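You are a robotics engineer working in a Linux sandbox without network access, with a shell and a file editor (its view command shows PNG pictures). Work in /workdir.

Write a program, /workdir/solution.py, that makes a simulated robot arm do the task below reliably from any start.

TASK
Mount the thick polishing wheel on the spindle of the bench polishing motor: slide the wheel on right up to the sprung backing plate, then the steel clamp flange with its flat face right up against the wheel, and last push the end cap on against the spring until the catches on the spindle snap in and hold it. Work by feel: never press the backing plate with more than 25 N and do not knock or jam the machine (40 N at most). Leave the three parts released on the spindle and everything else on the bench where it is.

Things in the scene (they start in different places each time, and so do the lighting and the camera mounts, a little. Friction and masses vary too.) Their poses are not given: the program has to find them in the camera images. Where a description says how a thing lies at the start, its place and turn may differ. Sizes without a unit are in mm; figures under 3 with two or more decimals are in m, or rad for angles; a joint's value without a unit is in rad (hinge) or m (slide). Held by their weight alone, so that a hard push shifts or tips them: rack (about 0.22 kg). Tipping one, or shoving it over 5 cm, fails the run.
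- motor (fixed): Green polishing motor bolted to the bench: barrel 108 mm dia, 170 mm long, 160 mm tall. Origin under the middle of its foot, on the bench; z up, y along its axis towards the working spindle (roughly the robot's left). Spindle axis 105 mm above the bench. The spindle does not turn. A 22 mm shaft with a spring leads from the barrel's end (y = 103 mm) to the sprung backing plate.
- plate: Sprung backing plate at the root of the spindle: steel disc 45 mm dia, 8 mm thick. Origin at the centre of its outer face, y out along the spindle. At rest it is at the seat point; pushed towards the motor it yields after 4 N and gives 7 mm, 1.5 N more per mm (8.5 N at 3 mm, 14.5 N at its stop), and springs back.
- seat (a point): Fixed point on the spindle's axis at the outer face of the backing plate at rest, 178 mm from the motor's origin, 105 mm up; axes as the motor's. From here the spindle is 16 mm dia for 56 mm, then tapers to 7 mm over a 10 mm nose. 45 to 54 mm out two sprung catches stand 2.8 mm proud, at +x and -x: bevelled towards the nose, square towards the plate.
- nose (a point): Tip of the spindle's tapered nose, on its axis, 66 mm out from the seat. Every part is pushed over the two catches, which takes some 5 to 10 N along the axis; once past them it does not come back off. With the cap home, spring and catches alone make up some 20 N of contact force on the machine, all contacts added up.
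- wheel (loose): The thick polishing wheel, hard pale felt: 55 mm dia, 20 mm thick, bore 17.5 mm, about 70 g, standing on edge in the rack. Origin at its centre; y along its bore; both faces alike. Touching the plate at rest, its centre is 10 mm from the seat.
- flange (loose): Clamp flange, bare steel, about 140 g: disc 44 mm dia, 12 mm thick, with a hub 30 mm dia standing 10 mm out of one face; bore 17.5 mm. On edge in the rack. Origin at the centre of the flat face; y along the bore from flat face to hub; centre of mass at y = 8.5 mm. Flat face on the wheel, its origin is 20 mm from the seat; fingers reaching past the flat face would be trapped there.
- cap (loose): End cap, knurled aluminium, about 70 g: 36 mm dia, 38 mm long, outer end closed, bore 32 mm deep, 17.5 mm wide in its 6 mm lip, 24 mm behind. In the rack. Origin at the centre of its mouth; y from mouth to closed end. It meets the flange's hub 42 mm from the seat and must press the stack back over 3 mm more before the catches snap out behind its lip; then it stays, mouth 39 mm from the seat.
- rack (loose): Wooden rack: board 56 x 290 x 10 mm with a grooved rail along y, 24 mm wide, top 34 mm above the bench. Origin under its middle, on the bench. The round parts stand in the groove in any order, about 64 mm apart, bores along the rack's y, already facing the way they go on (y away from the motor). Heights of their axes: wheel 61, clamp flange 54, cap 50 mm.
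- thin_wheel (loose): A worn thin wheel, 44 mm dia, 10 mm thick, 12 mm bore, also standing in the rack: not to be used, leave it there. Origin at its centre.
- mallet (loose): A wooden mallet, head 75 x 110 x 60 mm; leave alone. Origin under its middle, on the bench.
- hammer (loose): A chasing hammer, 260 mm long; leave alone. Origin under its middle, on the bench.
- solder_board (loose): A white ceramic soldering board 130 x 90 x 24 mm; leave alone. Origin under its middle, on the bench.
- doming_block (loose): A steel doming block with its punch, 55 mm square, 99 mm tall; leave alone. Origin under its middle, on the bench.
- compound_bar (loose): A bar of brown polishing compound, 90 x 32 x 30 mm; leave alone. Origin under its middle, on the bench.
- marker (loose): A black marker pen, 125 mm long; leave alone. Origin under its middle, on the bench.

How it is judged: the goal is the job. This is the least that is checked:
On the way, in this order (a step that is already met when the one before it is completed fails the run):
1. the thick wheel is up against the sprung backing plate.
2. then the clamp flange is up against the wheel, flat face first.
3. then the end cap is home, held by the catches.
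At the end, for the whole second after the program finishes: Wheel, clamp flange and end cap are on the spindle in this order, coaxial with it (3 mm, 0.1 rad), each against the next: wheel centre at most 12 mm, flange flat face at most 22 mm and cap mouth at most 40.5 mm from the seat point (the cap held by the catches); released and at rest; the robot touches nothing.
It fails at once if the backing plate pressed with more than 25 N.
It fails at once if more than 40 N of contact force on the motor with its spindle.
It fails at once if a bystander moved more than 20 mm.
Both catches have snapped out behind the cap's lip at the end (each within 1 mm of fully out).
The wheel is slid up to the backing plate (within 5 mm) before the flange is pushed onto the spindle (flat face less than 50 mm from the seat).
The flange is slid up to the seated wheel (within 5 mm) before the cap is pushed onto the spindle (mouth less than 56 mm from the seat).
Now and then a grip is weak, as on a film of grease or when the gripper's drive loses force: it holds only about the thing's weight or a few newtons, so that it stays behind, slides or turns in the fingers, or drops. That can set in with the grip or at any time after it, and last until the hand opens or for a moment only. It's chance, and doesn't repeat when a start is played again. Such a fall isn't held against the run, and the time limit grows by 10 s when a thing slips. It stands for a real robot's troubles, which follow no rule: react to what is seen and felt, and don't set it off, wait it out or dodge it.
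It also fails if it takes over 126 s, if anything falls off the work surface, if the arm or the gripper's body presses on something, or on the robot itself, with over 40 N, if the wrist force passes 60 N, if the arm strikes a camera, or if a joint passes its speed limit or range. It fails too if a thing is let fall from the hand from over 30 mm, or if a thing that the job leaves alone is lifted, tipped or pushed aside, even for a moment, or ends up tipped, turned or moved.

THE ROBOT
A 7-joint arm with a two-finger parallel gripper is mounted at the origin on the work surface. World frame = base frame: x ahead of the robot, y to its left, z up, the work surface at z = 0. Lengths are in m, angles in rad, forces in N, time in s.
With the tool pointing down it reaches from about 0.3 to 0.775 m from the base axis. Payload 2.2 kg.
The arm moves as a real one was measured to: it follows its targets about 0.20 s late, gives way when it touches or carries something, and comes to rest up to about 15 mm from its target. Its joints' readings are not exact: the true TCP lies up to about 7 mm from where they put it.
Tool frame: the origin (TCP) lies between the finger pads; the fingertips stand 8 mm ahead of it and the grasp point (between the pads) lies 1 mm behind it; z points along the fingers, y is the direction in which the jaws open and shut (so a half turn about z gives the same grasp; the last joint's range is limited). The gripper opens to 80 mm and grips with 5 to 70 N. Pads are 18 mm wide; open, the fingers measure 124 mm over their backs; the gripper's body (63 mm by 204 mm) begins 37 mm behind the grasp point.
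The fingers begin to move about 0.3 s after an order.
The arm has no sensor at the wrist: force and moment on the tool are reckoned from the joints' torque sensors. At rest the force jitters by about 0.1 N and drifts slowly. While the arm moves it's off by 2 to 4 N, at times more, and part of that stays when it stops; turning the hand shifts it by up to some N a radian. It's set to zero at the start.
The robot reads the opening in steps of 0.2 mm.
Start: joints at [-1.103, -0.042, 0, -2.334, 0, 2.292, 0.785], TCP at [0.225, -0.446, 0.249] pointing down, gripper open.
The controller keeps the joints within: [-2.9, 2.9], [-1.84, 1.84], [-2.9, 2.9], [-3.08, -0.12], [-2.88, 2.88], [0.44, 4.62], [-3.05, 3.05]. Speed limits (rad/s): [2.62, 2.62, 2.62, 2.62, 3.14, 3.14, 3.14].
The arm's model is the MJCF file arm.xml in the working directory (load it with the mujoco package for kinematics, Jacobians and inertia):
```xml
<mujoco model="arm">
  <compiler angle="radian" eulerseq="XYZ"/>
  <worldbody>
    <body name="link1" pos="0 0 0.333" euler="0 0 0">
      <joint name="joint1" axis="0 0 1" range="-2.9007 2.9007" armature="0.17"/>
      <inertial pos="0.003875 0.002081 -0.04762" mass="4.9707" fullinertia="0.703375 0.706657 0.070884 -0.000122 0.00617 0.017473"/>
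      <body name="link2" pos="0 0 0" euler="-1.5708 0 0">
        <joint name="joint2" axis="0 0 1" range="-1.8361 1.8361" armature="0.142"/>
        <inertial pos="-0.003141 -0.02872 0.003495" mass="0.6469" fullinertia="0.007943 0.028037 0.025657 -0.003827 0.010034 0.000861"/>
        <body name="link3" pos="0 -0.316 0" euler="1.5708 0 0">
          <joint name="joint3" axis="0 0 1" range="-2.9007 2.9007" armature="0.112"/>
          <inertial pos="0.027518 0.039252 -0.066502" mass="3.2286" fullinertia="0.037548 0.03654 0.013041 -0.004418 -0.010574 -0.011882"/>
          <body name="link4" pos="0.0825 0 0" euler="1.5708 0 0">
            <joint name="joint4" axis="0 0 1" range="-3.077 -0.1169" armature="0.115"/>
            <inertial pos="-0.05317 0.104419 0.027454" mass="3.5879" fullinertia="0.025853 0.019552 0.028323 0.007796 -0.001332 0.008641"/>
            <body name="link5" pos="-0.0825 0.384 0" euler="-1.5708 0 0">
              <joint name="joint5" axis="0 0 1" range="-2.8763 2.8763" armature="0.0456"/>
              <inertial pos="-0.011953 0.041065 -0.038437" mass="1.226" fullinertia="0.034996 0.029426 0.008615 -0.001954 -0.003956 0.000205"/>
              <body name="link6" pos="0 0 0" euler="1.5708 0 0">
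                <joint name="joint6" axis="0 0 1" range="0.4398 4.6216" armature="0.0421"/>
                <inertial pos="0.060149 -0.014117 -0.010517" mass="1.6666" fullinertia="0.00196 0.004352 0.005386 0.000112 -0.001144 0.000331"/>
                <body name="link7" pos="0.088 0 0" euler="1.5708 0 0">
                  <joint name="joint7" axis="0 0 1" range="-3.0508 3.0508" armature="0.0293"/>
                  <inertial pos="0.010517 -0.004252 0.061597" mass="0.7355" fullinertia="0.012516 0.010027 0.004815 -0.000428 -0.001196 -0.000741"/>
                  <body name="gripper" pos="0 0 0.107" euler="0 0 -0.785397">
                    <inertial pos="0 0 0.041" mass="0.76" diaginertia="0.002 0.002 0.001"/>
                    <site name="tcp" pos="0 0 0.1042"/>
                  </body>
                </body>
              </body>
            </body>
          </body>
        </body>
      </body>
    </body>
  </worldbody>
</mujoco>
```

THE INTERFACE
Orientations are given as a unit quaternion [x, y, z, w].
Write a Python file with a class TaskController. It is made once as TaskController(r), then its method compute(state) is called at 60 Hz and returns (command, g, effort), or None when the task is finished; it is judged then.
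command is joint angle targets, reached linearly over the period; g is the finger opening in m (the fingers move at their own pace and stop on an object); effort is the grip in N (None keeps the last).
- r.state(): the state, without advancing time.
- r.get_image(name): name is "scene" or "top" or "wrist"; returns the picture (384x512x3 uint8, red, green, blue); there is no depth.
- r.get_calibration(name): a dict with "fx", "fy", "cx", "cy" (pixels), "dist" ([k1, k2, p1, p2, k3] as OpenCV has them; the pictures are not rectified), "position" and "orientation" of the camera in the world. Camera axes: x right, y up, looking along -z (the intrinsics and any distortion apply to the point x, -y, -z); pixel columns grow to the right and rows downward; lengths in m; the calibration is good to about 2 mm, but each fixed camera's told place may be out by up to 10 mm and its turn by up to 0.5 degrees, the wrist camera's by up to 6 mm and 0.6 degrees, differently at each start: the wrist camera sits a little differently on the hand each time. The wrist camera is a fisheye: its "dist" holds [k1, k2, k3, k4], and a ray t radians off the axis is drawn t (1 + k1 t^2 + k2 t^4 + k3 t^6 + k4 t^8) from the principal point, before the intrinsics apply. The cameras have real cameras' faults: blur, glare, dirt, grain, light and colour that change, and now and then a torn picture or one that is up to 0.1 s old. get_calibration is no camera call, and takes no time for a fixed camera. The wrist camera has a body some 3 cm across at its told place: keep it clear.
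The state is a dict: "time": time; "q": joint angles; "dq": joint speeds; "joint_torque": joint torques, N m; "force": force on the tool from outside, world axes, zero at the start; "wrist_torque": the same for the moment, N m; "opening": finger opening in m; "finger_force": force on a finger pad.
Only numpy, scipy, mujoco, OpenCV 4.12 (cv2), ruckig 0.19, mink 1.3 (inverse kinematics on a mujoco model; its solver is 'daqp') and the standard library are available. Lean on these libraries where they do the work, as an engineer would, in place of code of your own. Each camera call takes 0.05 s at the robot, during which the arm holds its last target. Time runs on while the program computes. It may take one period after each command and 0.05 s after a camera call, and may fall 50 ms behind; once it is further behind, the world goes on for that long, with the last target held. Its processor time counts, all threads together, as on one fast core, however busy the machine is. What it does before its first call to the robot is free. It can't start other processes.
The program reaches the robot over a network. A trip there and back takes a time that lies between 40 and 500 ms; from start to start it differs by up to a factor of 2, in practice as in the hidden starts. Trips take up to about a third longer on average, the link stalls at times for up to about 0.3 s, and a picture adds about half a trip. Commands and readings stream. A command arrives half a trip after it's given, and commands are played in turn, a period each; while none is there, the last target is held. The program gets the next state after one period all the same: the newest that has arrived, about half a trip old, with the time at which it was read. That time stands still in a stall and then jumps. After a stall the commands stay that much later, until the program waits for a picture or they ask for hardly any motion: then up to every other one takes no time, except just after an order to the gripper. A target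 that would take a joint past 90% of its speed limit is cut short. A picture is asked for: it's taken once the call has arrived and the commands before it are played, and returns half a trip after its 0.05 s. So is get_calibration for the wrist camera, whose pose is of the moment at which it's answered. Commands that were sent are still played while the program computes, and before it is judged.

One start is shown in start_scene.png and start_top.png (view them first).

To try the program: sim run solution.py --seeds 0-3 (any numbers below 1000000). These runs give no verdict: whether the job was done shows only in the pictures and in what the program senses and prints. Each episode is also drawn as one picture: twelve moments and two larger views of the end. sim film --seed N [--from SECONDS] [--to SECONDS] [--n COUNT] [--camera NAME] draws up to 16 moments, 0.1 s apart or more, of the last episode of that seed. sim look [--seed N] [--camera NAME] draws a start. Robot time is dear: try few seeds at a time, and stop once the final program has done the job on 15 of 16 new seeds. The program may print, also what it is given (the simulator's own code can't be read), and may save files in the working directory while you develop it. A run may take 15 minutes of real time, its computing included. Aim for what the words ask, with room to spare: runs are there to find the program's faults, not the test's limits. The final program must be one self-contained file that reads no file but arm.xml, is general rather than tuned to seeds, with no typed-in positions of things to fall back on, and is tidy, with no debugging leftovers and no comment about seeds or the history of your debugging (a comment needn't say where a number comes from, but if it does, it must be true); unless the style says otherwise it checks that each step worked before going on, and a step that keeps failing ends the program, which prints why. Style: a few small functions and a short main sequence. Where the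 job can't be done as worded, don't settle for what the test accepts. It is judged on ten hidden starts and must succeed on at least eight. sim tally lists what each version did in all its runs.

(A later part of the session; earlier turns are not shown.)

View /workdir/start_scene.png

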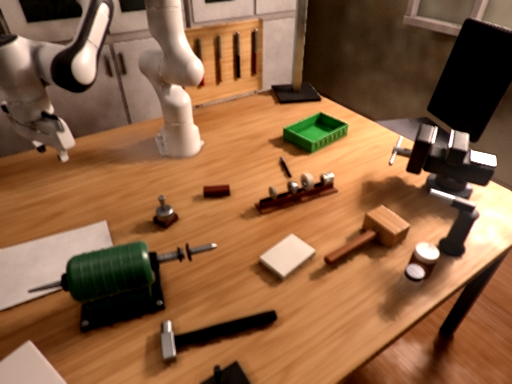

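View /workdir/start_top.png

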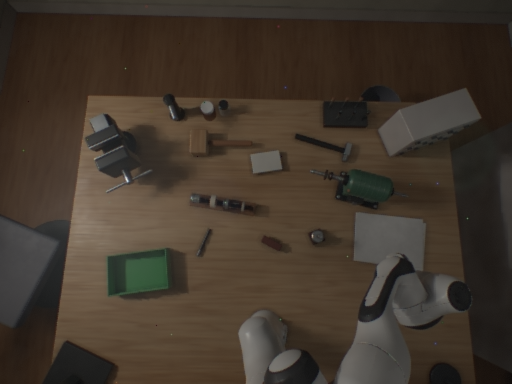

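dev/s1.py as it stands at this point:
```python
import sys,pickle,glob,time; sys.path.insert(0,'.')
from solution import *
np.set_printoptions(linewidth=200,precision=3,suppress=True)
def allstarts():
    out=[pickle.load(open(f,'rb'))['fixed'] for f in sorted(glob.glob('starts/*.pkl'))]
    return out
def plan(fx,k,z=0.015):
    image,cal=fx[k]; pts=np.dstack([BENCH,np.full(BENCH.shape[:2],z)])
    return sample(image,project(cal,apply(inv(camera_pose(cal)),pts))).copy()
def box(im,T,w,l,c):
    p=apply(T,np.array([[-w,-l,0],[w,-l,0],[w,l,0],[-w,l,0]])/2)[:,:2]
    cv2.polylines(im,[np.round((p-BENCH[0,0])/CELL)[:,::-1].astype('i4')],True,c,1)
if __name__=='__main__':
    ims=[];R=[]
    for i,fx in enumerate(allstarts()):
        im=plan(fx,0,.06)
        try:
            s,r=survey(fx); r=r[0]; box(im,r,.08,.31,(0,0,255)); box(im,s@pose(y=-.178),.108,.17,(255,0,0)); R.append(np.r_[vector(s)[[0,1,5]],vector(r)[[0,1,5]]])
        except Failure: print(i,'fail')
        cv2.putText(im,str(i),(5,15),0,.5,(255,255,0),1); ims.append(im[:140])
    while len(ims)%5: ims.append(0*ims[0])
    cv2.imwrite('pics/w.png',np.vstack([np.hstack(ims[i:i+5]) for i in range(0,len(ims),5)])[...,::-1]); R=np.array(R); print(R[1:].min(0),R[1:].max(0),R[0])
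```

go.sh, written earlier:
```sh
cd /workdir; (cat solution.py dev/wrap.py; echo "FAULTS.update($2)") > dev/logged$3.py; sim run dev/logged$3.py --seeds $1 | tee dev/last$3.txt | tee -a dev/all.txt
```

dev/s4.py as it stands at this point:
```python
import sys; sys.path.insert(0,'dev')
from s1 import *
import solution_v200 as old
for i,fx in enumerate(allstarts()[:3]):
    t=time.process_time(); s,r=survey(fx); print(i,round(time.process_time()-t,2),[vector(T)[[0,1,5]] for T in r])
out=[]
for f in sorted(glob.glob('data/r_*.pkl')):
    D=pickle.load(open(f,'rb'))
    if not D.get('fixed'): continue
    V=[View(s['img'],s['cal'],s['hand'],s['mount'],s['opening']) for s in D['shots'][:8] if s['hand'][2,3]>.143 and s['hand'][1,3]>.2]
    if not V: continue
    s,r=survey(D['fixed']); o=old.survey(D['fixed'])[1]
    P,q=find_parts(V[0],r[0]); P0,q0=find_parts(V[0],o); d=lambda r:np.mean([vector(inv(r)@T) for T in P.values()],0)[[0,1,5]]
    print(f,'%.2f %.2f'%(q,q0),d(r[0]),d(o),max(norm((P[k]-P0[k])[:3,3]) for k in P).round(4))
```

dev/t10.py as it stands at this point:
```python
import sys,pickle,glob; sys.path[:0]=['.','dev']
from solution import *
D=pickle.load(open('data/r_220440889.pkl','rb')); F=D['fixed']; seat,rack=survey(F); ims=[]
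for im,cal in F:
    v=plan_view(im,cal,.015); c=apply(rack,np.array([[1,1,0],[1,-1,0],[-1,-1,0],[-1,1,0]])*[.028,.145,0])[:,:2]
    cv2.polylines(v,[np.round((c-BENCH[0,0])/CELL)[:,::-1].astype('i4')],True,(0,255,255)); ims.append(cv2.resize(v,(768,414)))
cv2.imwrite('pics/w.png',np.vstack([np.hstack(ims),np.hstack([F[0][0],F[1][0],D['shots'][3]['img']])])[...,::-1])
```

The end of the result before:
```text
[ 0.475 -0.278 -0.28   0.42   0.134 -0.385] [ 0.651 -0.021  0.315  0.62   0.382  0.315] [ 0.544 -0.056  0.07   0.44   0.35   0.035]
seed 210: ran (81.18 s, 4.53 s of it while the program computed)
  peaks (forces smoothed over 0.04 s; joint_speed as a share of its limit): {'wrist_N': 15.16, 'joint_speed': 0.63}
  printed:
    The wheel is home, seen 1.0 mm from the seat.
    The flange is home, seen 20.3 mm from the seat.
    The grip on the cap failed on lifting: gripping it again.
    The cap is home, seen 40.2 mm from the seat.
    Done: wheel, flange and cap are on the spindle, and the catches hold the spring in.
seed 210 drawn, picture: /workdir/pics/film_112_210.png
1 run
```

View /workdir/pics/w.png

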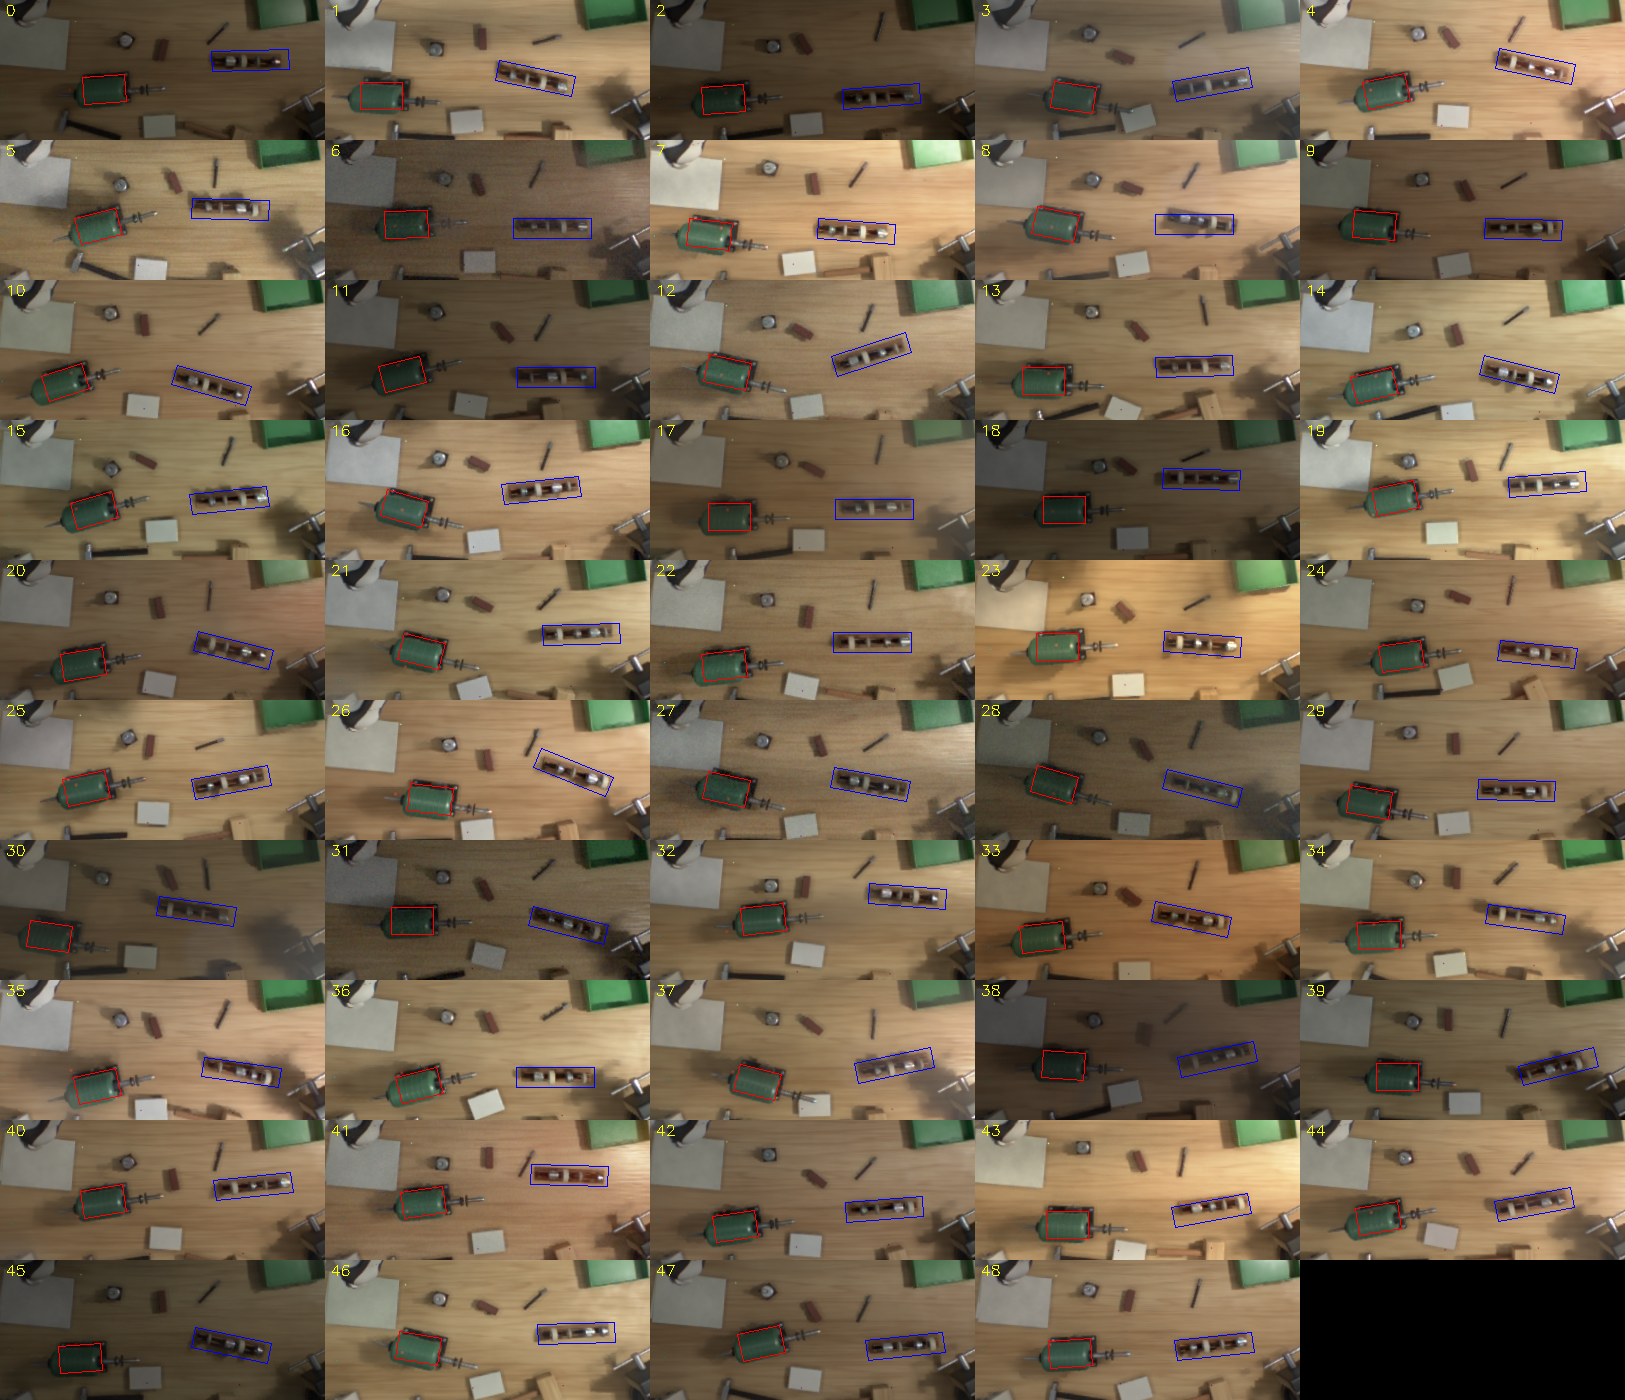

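```bash
cd /workdir && md5sum solution.py && sim run solution.py --seeds 300-307 | tee dev/final2.txt
```

```text
c55dc5252154cb3db97be22391f76d6a  solution.py
seed 300: ran (82.16 s, 5.03 s of it while the program computed)
  peaks (forces smoothed over 0.04 s; joint_speed as a share of its limit): {'wrist_N': 14.5, 'joint_speed': 0.51}
  printed:
    The wheel is home, seen 1.0 mm from the seat.
    The flange is home, seen 20.3 mm from the seat.
    The cap is home, seen 39.5 mm from the seat.
    Done: wheel, flange and cap are on the spindle, and the catches hold the spring in.
seed 301: ran (86.03 s, 5.19 s of it while the program computed)
  peaks (forces smoothed over 0.04 s; joint_speed as a share of its limit): {'wrist_N': 14.86, 'joint_speed': 0.68}
  printed:
    The wheel is home, seen 1.0 mm from the seat.
    The flange is home, seen 20.3 mm from the seat.
    The grip on the cap failed on lifting: gripping it again.
    The cap is home, seen 39.5 mm from the seat.
    Done: wheel, flange and cap are on the spindle, and the catches hold the spring in.
seed 302: ran (75.64 s, 5.07 s of it while the program computed)
  peaks (forces smoothed over 0.04 s; joint_speed as a share of its limit): {'wrist_N': 14.14, 'joint_speed': 0.49}
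  printed:
    The wheel is home, seen 1.0 mm from the seat.
    The flange is home, seen 21.0 mm from the seat.
    The cap is home, seen 40.2 mm from the seat.
    Done: wheel, flange and cap are on the spindle, and the catches hold the spring in.
seed 303: ran (74.11 s, 5.12 s of it while the program computed)
  peaks (forces smoothed over 0.04 s; joint_speed as a share of its limit): {'wrist_N': 14.76, 'joint_speed': 0.55}
  printed:
    The wheel is home, seen 1.7 mm from the seat.
    The flange is home, seen 20.3 mm from the seat.
    The cap is home, seen 39.5 mm from the seat.
    Done: wheel, flange and cap are on the spindle, and the catches hold the spring in.
seed 304: ran (78.92 s, 5.06 s of it while the program computed)
  peaks (forces smoothed over 0.04 s; joint_speed as a share of its limit): {'wrist_N': 14.21, 'joint_speed': 0.75}
  printed:
    The wheel is home, seen 1.7 mm from the seat.
    The flange is home, seen 20.3 mm from the seat.
    The cap is home, seen 39.5 mm from the seat.
    Done: wheel, flange and cap are on the spindle, and the catches hold the spring in.
seed 305: ran (103.78 s, 6.07 s of it while the program computed)
  peaks (forces smoothed over 0.04 s; joint_speed as a share of its limit): {'wrist_N': 14.84, 'joint_speed': 0.62}
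  printed:
    The wheel is home, seen 1.0 mm from the seat.
    The flange is home, seen 20.3 mm from the seat.
    The cap slipped or stuck: back to the rack.
    The cap is home, seen 39.5 mm from the seat.
    Done: wheel, flange and cap are on the spindle, and the catches hold the spring in.
seed 306: ran (38.88 s, 3.84 s of it while the program computed)
  peaks (forces smoothed over 0.04 s; joint_speed as a share of its limit): {'wrist_N': 7.47, 'joint_speed': 0.7}
  printed:
    The wheel is home, seen 1.7 mm from the seat.
    Stopped: the wrist camera does not show the flange in the rack
seed 307: ran (96.53 s, 5.65 s of it while the program computed)
  peaks (forces smoothed over 0.04 s; joint_speed as a share of its limit): {'wrist_N': 14.4, 'joint_speed': 0.53}
  printed:
    The wheel is home, seen 1.7 mm from the seat.
    The flange is home, seen 20.3 mm from the seat.
    The grip on the cap failed on lifting: gripping it again.
    The grip on the cap failed on lifting: gripping it again.
    The cap is home, seen 39.5 mm from the seat.
    Done: wheel, flange and cap are on the spindle, and the catches hold the spring in.
seed 300 drawn, picture: /workdir/pics/film_120_300.png
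seed 301 drawn, picture: /workdir/pics/film_120_301.png
seed 302 drawn, picture: /workdir/pics/film_120_302.png
seed 303 drawn, picture: /workdir/pics/film_120_303.png
seed 304 drawn, picture: /workdir/pics/film_120_304.png
seed 305 drawn, picture: /workdir/pics/film_120_305.png
seed 306 drawn, picture: /workdir/pics/film_120_306.png
seed 307 drawn, picture: /workdir/pics/film_120_307.png
8 run
```

View /workdir/pics/film_120_306.png

```bash
cd /workdir && sim film --seed 305 --from 60 --to 86 --n 16 --camera wrist; bash dev/go.sh 306 "{}"
```

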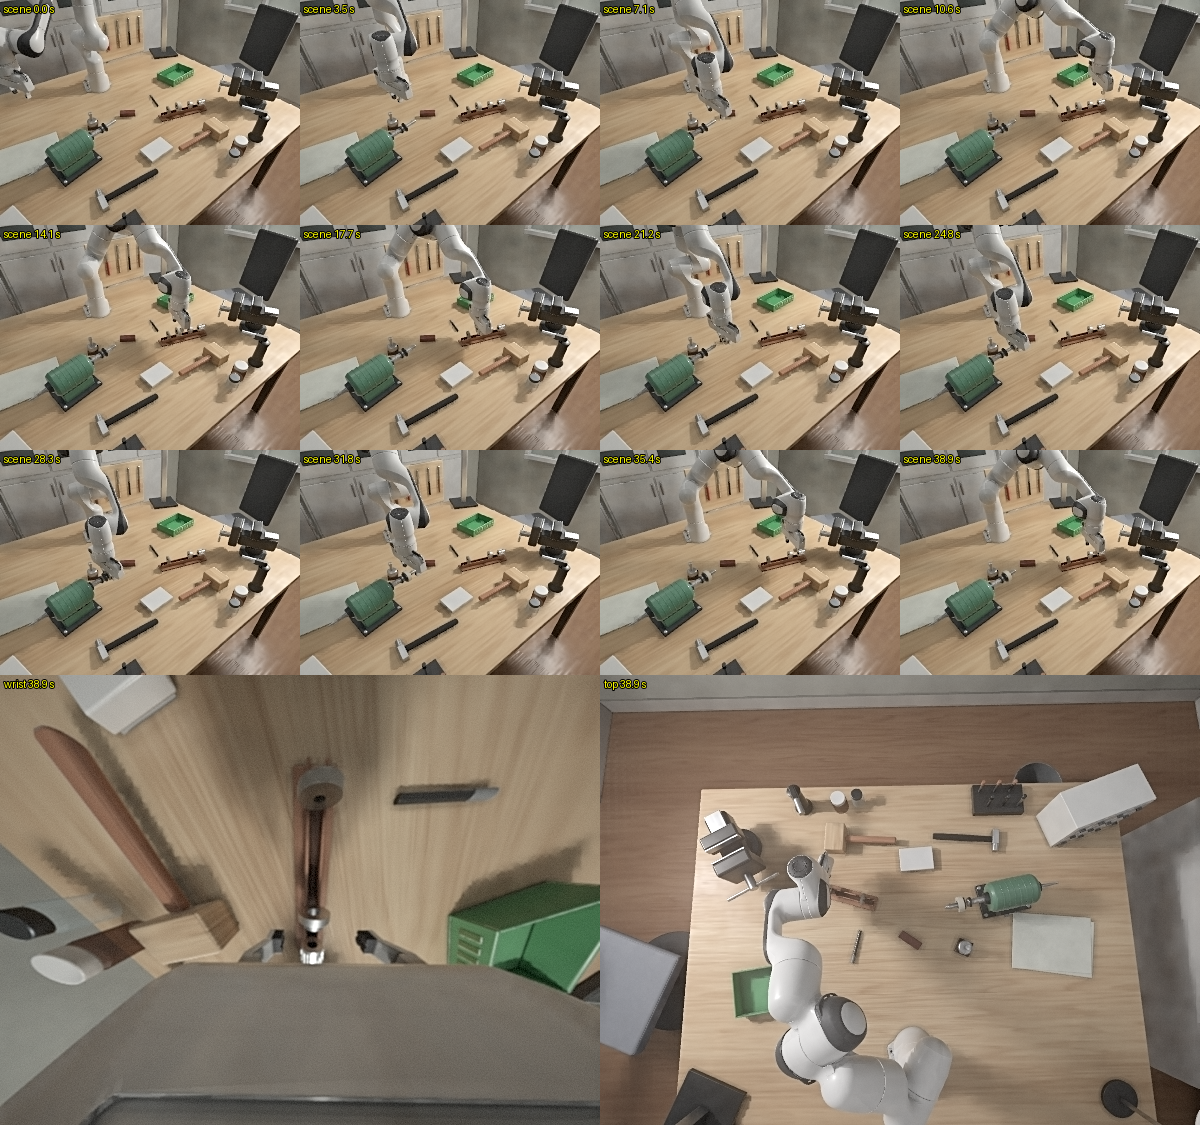

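```text
picture: /workdir/pics/part_0_305.png
seed 306: ran (38.74 s, 3.74 s of it while the program computed)
  peaks (forces smoothed over 0.04 s; joint_speed as a share of its limit): {'wrist_N': 7.32, 'joint_speed': 0.7}
  printed:
      [10.4] find_parts 0.44 rack offset [-3.3 -4.5 54.   0.   0.  13.3]
      [13.6] find_in_rack wheel 0.42 [1.9 4.2 0.8]
      [17.8] find_held 0.41 [-0.   0.6  1.1 -1.1] ff 60
      [21.6] find_held 0.52 [ 0.2  0.7  1.3 -0.4] ff 60
      [21.6] nose [0.2 0.6 0.2]
      [24.9] find_depth 0.39 depth 47.9 hand [ 0.2 47.  -3.1] F [-1.7  4.1 -1.6]
      [26.5] find_depth 0.38 depth 33.9 hand [ 0.3 33.3 -3.1] F [-1.6  2.1 -1.2]
      [32.4] find_depth 0.55 depth 1.7 hand [ 3.8 84.6 46.8] F [ 1.1 -0.9 -2.1]
    The wheel is home, seen 1.7 mm from the seat.
      [35.8] find_in_rack flange 0.29 [0.6 1.9 1.3]
      [36.3] find_in_rack flange 0.28 [0.6 1.7 1.5]
      [36.9] find_in_rack flange 0.29 [0.6 1.8 1.4]
    Stopped: the wrist camera does not show the flange in the rack
    data/r_225265248.pkl weak samples 2
seed 306 drawn, picture: /workdir/pics/film_121_306.png
1 run
```

```bash
cd /workdir && cat > dev/s6.py <<'E'
import sys; sys.path.insert(0,'dev')
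from s1 import *
T_={};F_={};ims=[]
for f in sorted(glob.glob('data/r_*.pkl')):
    D=pickle.load(open(f,'rb'))
    if not D.get('fixed'): continue
    V=[View(s['img'],s['cal'],s['hand'],s['mount'],s['opening']) for s in D['shots']]
    R=[v for v in V[:8] if v.hand[2,3]>.143 and v.hand[1,3]>.2]
    if not R: continue
    P,q=find_parts(R[0],survey(D['fixed'])[1][0]); T_.setdefault('parts',[]).append(q)
    for v,s in zip(V,D['shots']):
        for j,p in enumerate(PARTS):
            if v.half_opening>38 and norm(vector(inv(P[p.name]@pose(z=.048)@grasp(p))@v.hand)[:3])<.014:
                T,m=find_in_rack(v,p,P[p.name]); d=norm((T-P[p.name])[:3,3]); T_.setdefault(p.name,[]).append((m,d))
                if m<.37:
                    c=v.outline(p.shape,T)[0]; x,y=c.mean(0).astype(int); im=cv2.resize(s['img'][y-30:y+30,x-30:x+30],None,fx=5,fy=5,interpolation=cv2.INTER_CUBIC); im2=im.copy()
                    for u in (c-[x-30,y-30]+.5)*5-.5: cv2.circle(im2,np.round(u).astype(int),1,(255,0,0),-1)
                    cv2.putText(im2,'%.2f'%m,(5,15),0,.5,(255,255,0),1); ims.append(np.vstack([im,im2]))
                for e in PARTS[:j]:
                    if abs((inv(P[p.name])@P[e.name])[1,3]+.064)<.025:
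                        w=P[e.name]@pose(z=p.height-e.height); T,m=find_in_rack(v,p,w); F_.setdefault(p.name,[]).append((m,norm((T-w)[:3,3])))
print(np.sort(T_.pop('parts')))
for k in T_: r=np.array(T_[k]); print(k,'true',np.sort(r[:,0])[:8],np.median(r[:,0]),'dist',np.sort(r[:,1])[-6:])
for k in F_: r=np.array(F_[k]); print(k,'empty',r[np.argsort(-r[:,0])].T)
cv2.imwrite('pics/w.png',np.hstack(ims[-6:])[...,::-1])
E
python dev/s6.py; grep -h -o 'find_held [0-9.]*' dev/all.txt | sort | head -8 | tr '\n' ' '; echo; grep -h 'find_depth.* 4[0-9]\.[0-9]\] F' dev/all.txt | sort -k3 | head -8
```

View /workdir/pics/w.png

View /workdir/pics/part_0_305.png

```text
[0.438 0.46  0.469 0.481 0.485 0.5   0.504 0.508 0.513 0.513 0.514 0.515 0.519 0.531 0.536 0.536 0.537 0.541 0.541 0.544 0.546 0.549 0.552 0.557 0.557 0.559 0.574 0.598 0.601 0.647]
wheel true [0.424 0.513 0.549 0.565 0.578 0.591 0.595 0.611] 0.6562656725306436 dist [0.004 0.005 0.005 0.005 0.006 0.006]
flange true [0.276 0.287 0.293 0.451 0.464 0.476 0.484 0.498] 0.5318366312954823 dist [0.005 0.005 0.006 0.006 0.007 0.007]
cap true [0.432 0.441 0.462 0.506 0.537 0.539 0.541 0.544] 0.6004629955650869 dist [0.004 0.004 0.004 0.004 0.004 0.006]
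cap empty [[0.353 0.35  0.322 0.316 0.316 0.306 0.297 0.293 0.29  0.289 0.288 0.284 0.278 0.277 0.271 0.268 0.263 0.239 0.225 0.188]
 [0.007 0.013 0.009 0.002 0.012 0.009 0.013 0.007 0.016 0.013 0.011 0.012 0.013 0.012 0.006 0.009 0.011 0.014 0.01  0.015]]
flange empty [[0.189 0.186 0.184 0.144 0.14  0.139 0.128 0.115]
 [0.012 0.012 0.012 0.012 0.014 0.012 0.01  0.013]]
find_held 0.41 find_held 0.43 find_held 0.43 find_held 0.44 find_held 0.45 find_held 0.45 find_held 0.50 find_held 0.51 
      [97.4] find_depth 0.10 depth 39.5 hand [ 1.6 74.5 47.4] F [-0.8  0.9 -0.8]
      [99.1] find_depth 0.10 depth 39.5 hand [ 1.6 74.5 47.4] F [-1.3 -0.4 -0.3]
      [98.3] find_depth 0.11 depth 39.5 hand [ 1.6 74.5 47.4] F [-1.1 -0.3 -0.2]
      [55.6] find_depth 0.41 depth 1.7 hand [ 3.  85.1 46.7] F [-0.4  1.9 -2.6]
      [84.1] find_depth 0.44 depth 39.5 hand [ 1.  76.8 46.2] F [-1.2 -0.2  0.7]
      [87.9] find_depth 0.44 depth 39.5 hand [ 1.4 72.3 46.3] F [-1.   1.7  0.4]
      [75.2] find_depth 0.44 depth 39.5 hand [ 1.9 77.1 47.2] F [-0.3 -0.3 -1.7]
      [28.9] find_depth 0.45 depth 31.8 hand [ 1.  79.4 46.1] F [-2.9 -1.5 -0.4]
```

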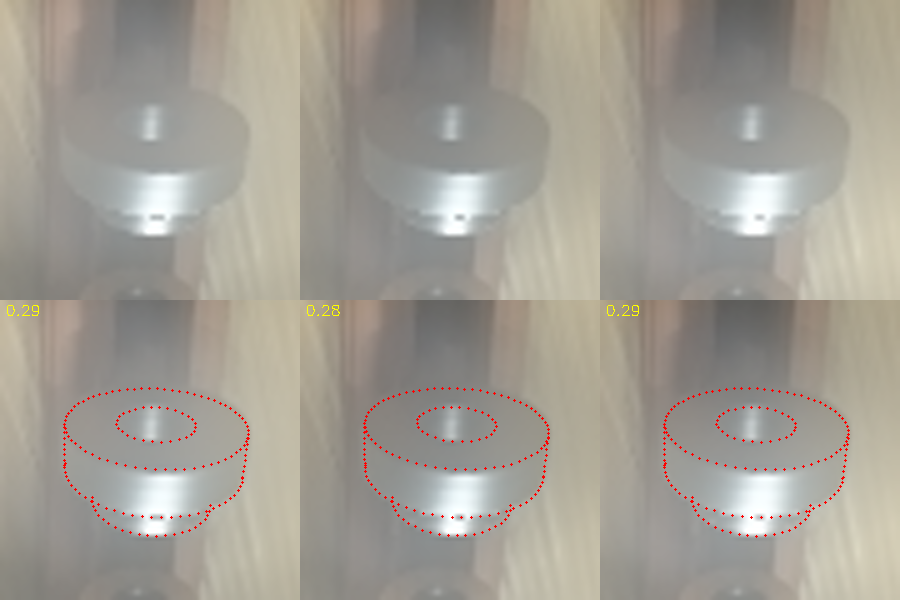

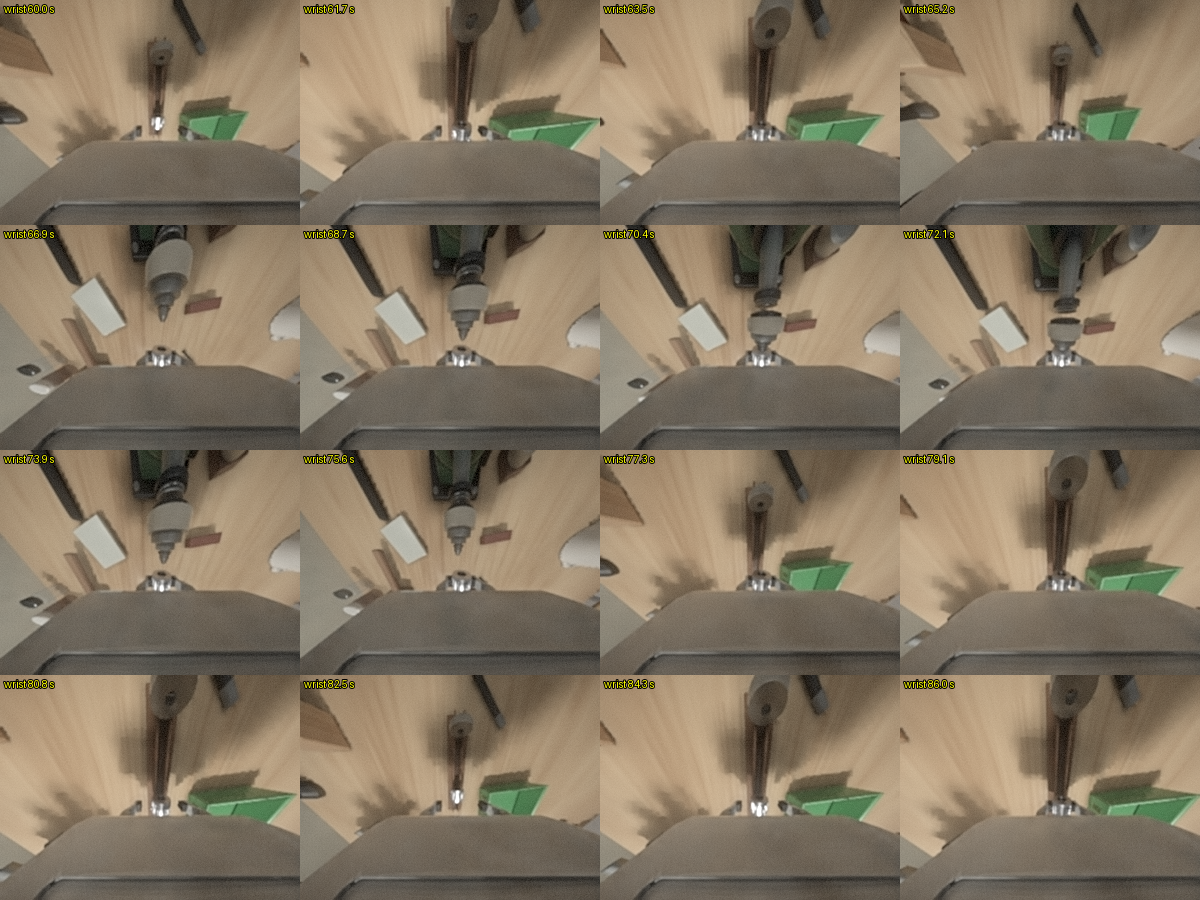

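```bash
cd /workdir && bash dev/go.sh 305 "{}" | grep -A40 'flange is home'
```

```bash
cd /workdir && cat > dev/s7.py <<'E'
import sys; sys.path.insert(0,'dev')
from s1 import *
D=pickle.load(open('data/r_225265248.pkl','rb')); D2=pickle.load(open('data/r_222572089.pkl','rb'))
rows=[]
for shots in ([D['shots'][k] for k in (3,4,7,11)],[D2['shots'][k] for k in (3,4,7,11)]):
    a=[];b=[]
    for s in shots:
        v=View(s['img'],s['cal'],s['hand'],s['mount'],s['opening']); g=v.colour[...,0]; m=cv2.blur(g,(61,61)); sd=np.sqrt(cv2.blur((g-m)**2,(61,61)))
        a.append(s['img'][:290,80:440]); b.append(cv2.applyColorMap(np.clip(sd/.4*255,0,255).astype('u1'),cv2.COLORMAP_JET)[:290,80:440,::-1]); print(sd[[120,160,200,230],265])
    rows+=[np.hstack(a),np.hstack(b)]
cv2.imwrite('pics/w.png',np.vstack(rows)[...,::-1])
E
python dev/s7.py
```

View /workdir/pics/w.png

```text
    The flange is home, seen 20.3 mm from the seat.
      [67.6] find_in_rack cap 0.44 [ 0.7  1.6 -0.8]
      [72.0] find_held 0.46 [0.2 1.1 0.9 2.5] ff 60
      [75.9] find_held 0.60 [ 0.5  1.3  0.5 -0.1] ff 60
      [75.9] nose [-0.1  2.   0.8]
      [79.4] find_depth 0.28 depth 48.6 hand [-0.4 45.8 -2. ] F [-1.1  5.2  1.2]
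      [80.9] find_depth 0.25 depth 40.9 hand [-0.4 39.1 -2.2] F [1.5 6.  0.1]
      [86.5] find_depth 0.54 depth 39.5 hand [ 1.9 76.7 46.8] F [-0.3 -1.3 -0.9]
      [86.5] spring_squeeze 2.5
    The cap is home, seen 39.5 mm from the seat.
    Done: wheel, flange and cap are on the spindle, and the catches hold the spring in.
    data/r_225492842.pkl weak samples 163
seed 305 drawn, picture: /workdir/pics/film_122_305.png
1 run
```

```text
[0.159 0.128 0.095 0.142]
[0.166 0.144 0.134 0.142]
[0.183 0.136 0.117 0.178]
[0.115 0.141 0.129 0.172]
[0.144 0.12  0.099 0.186]
[0.271 0.31  0.246 0.202]
[0.177 0.131 0.224 0.264]
[0.235 0.271 0.337 0.383]
```

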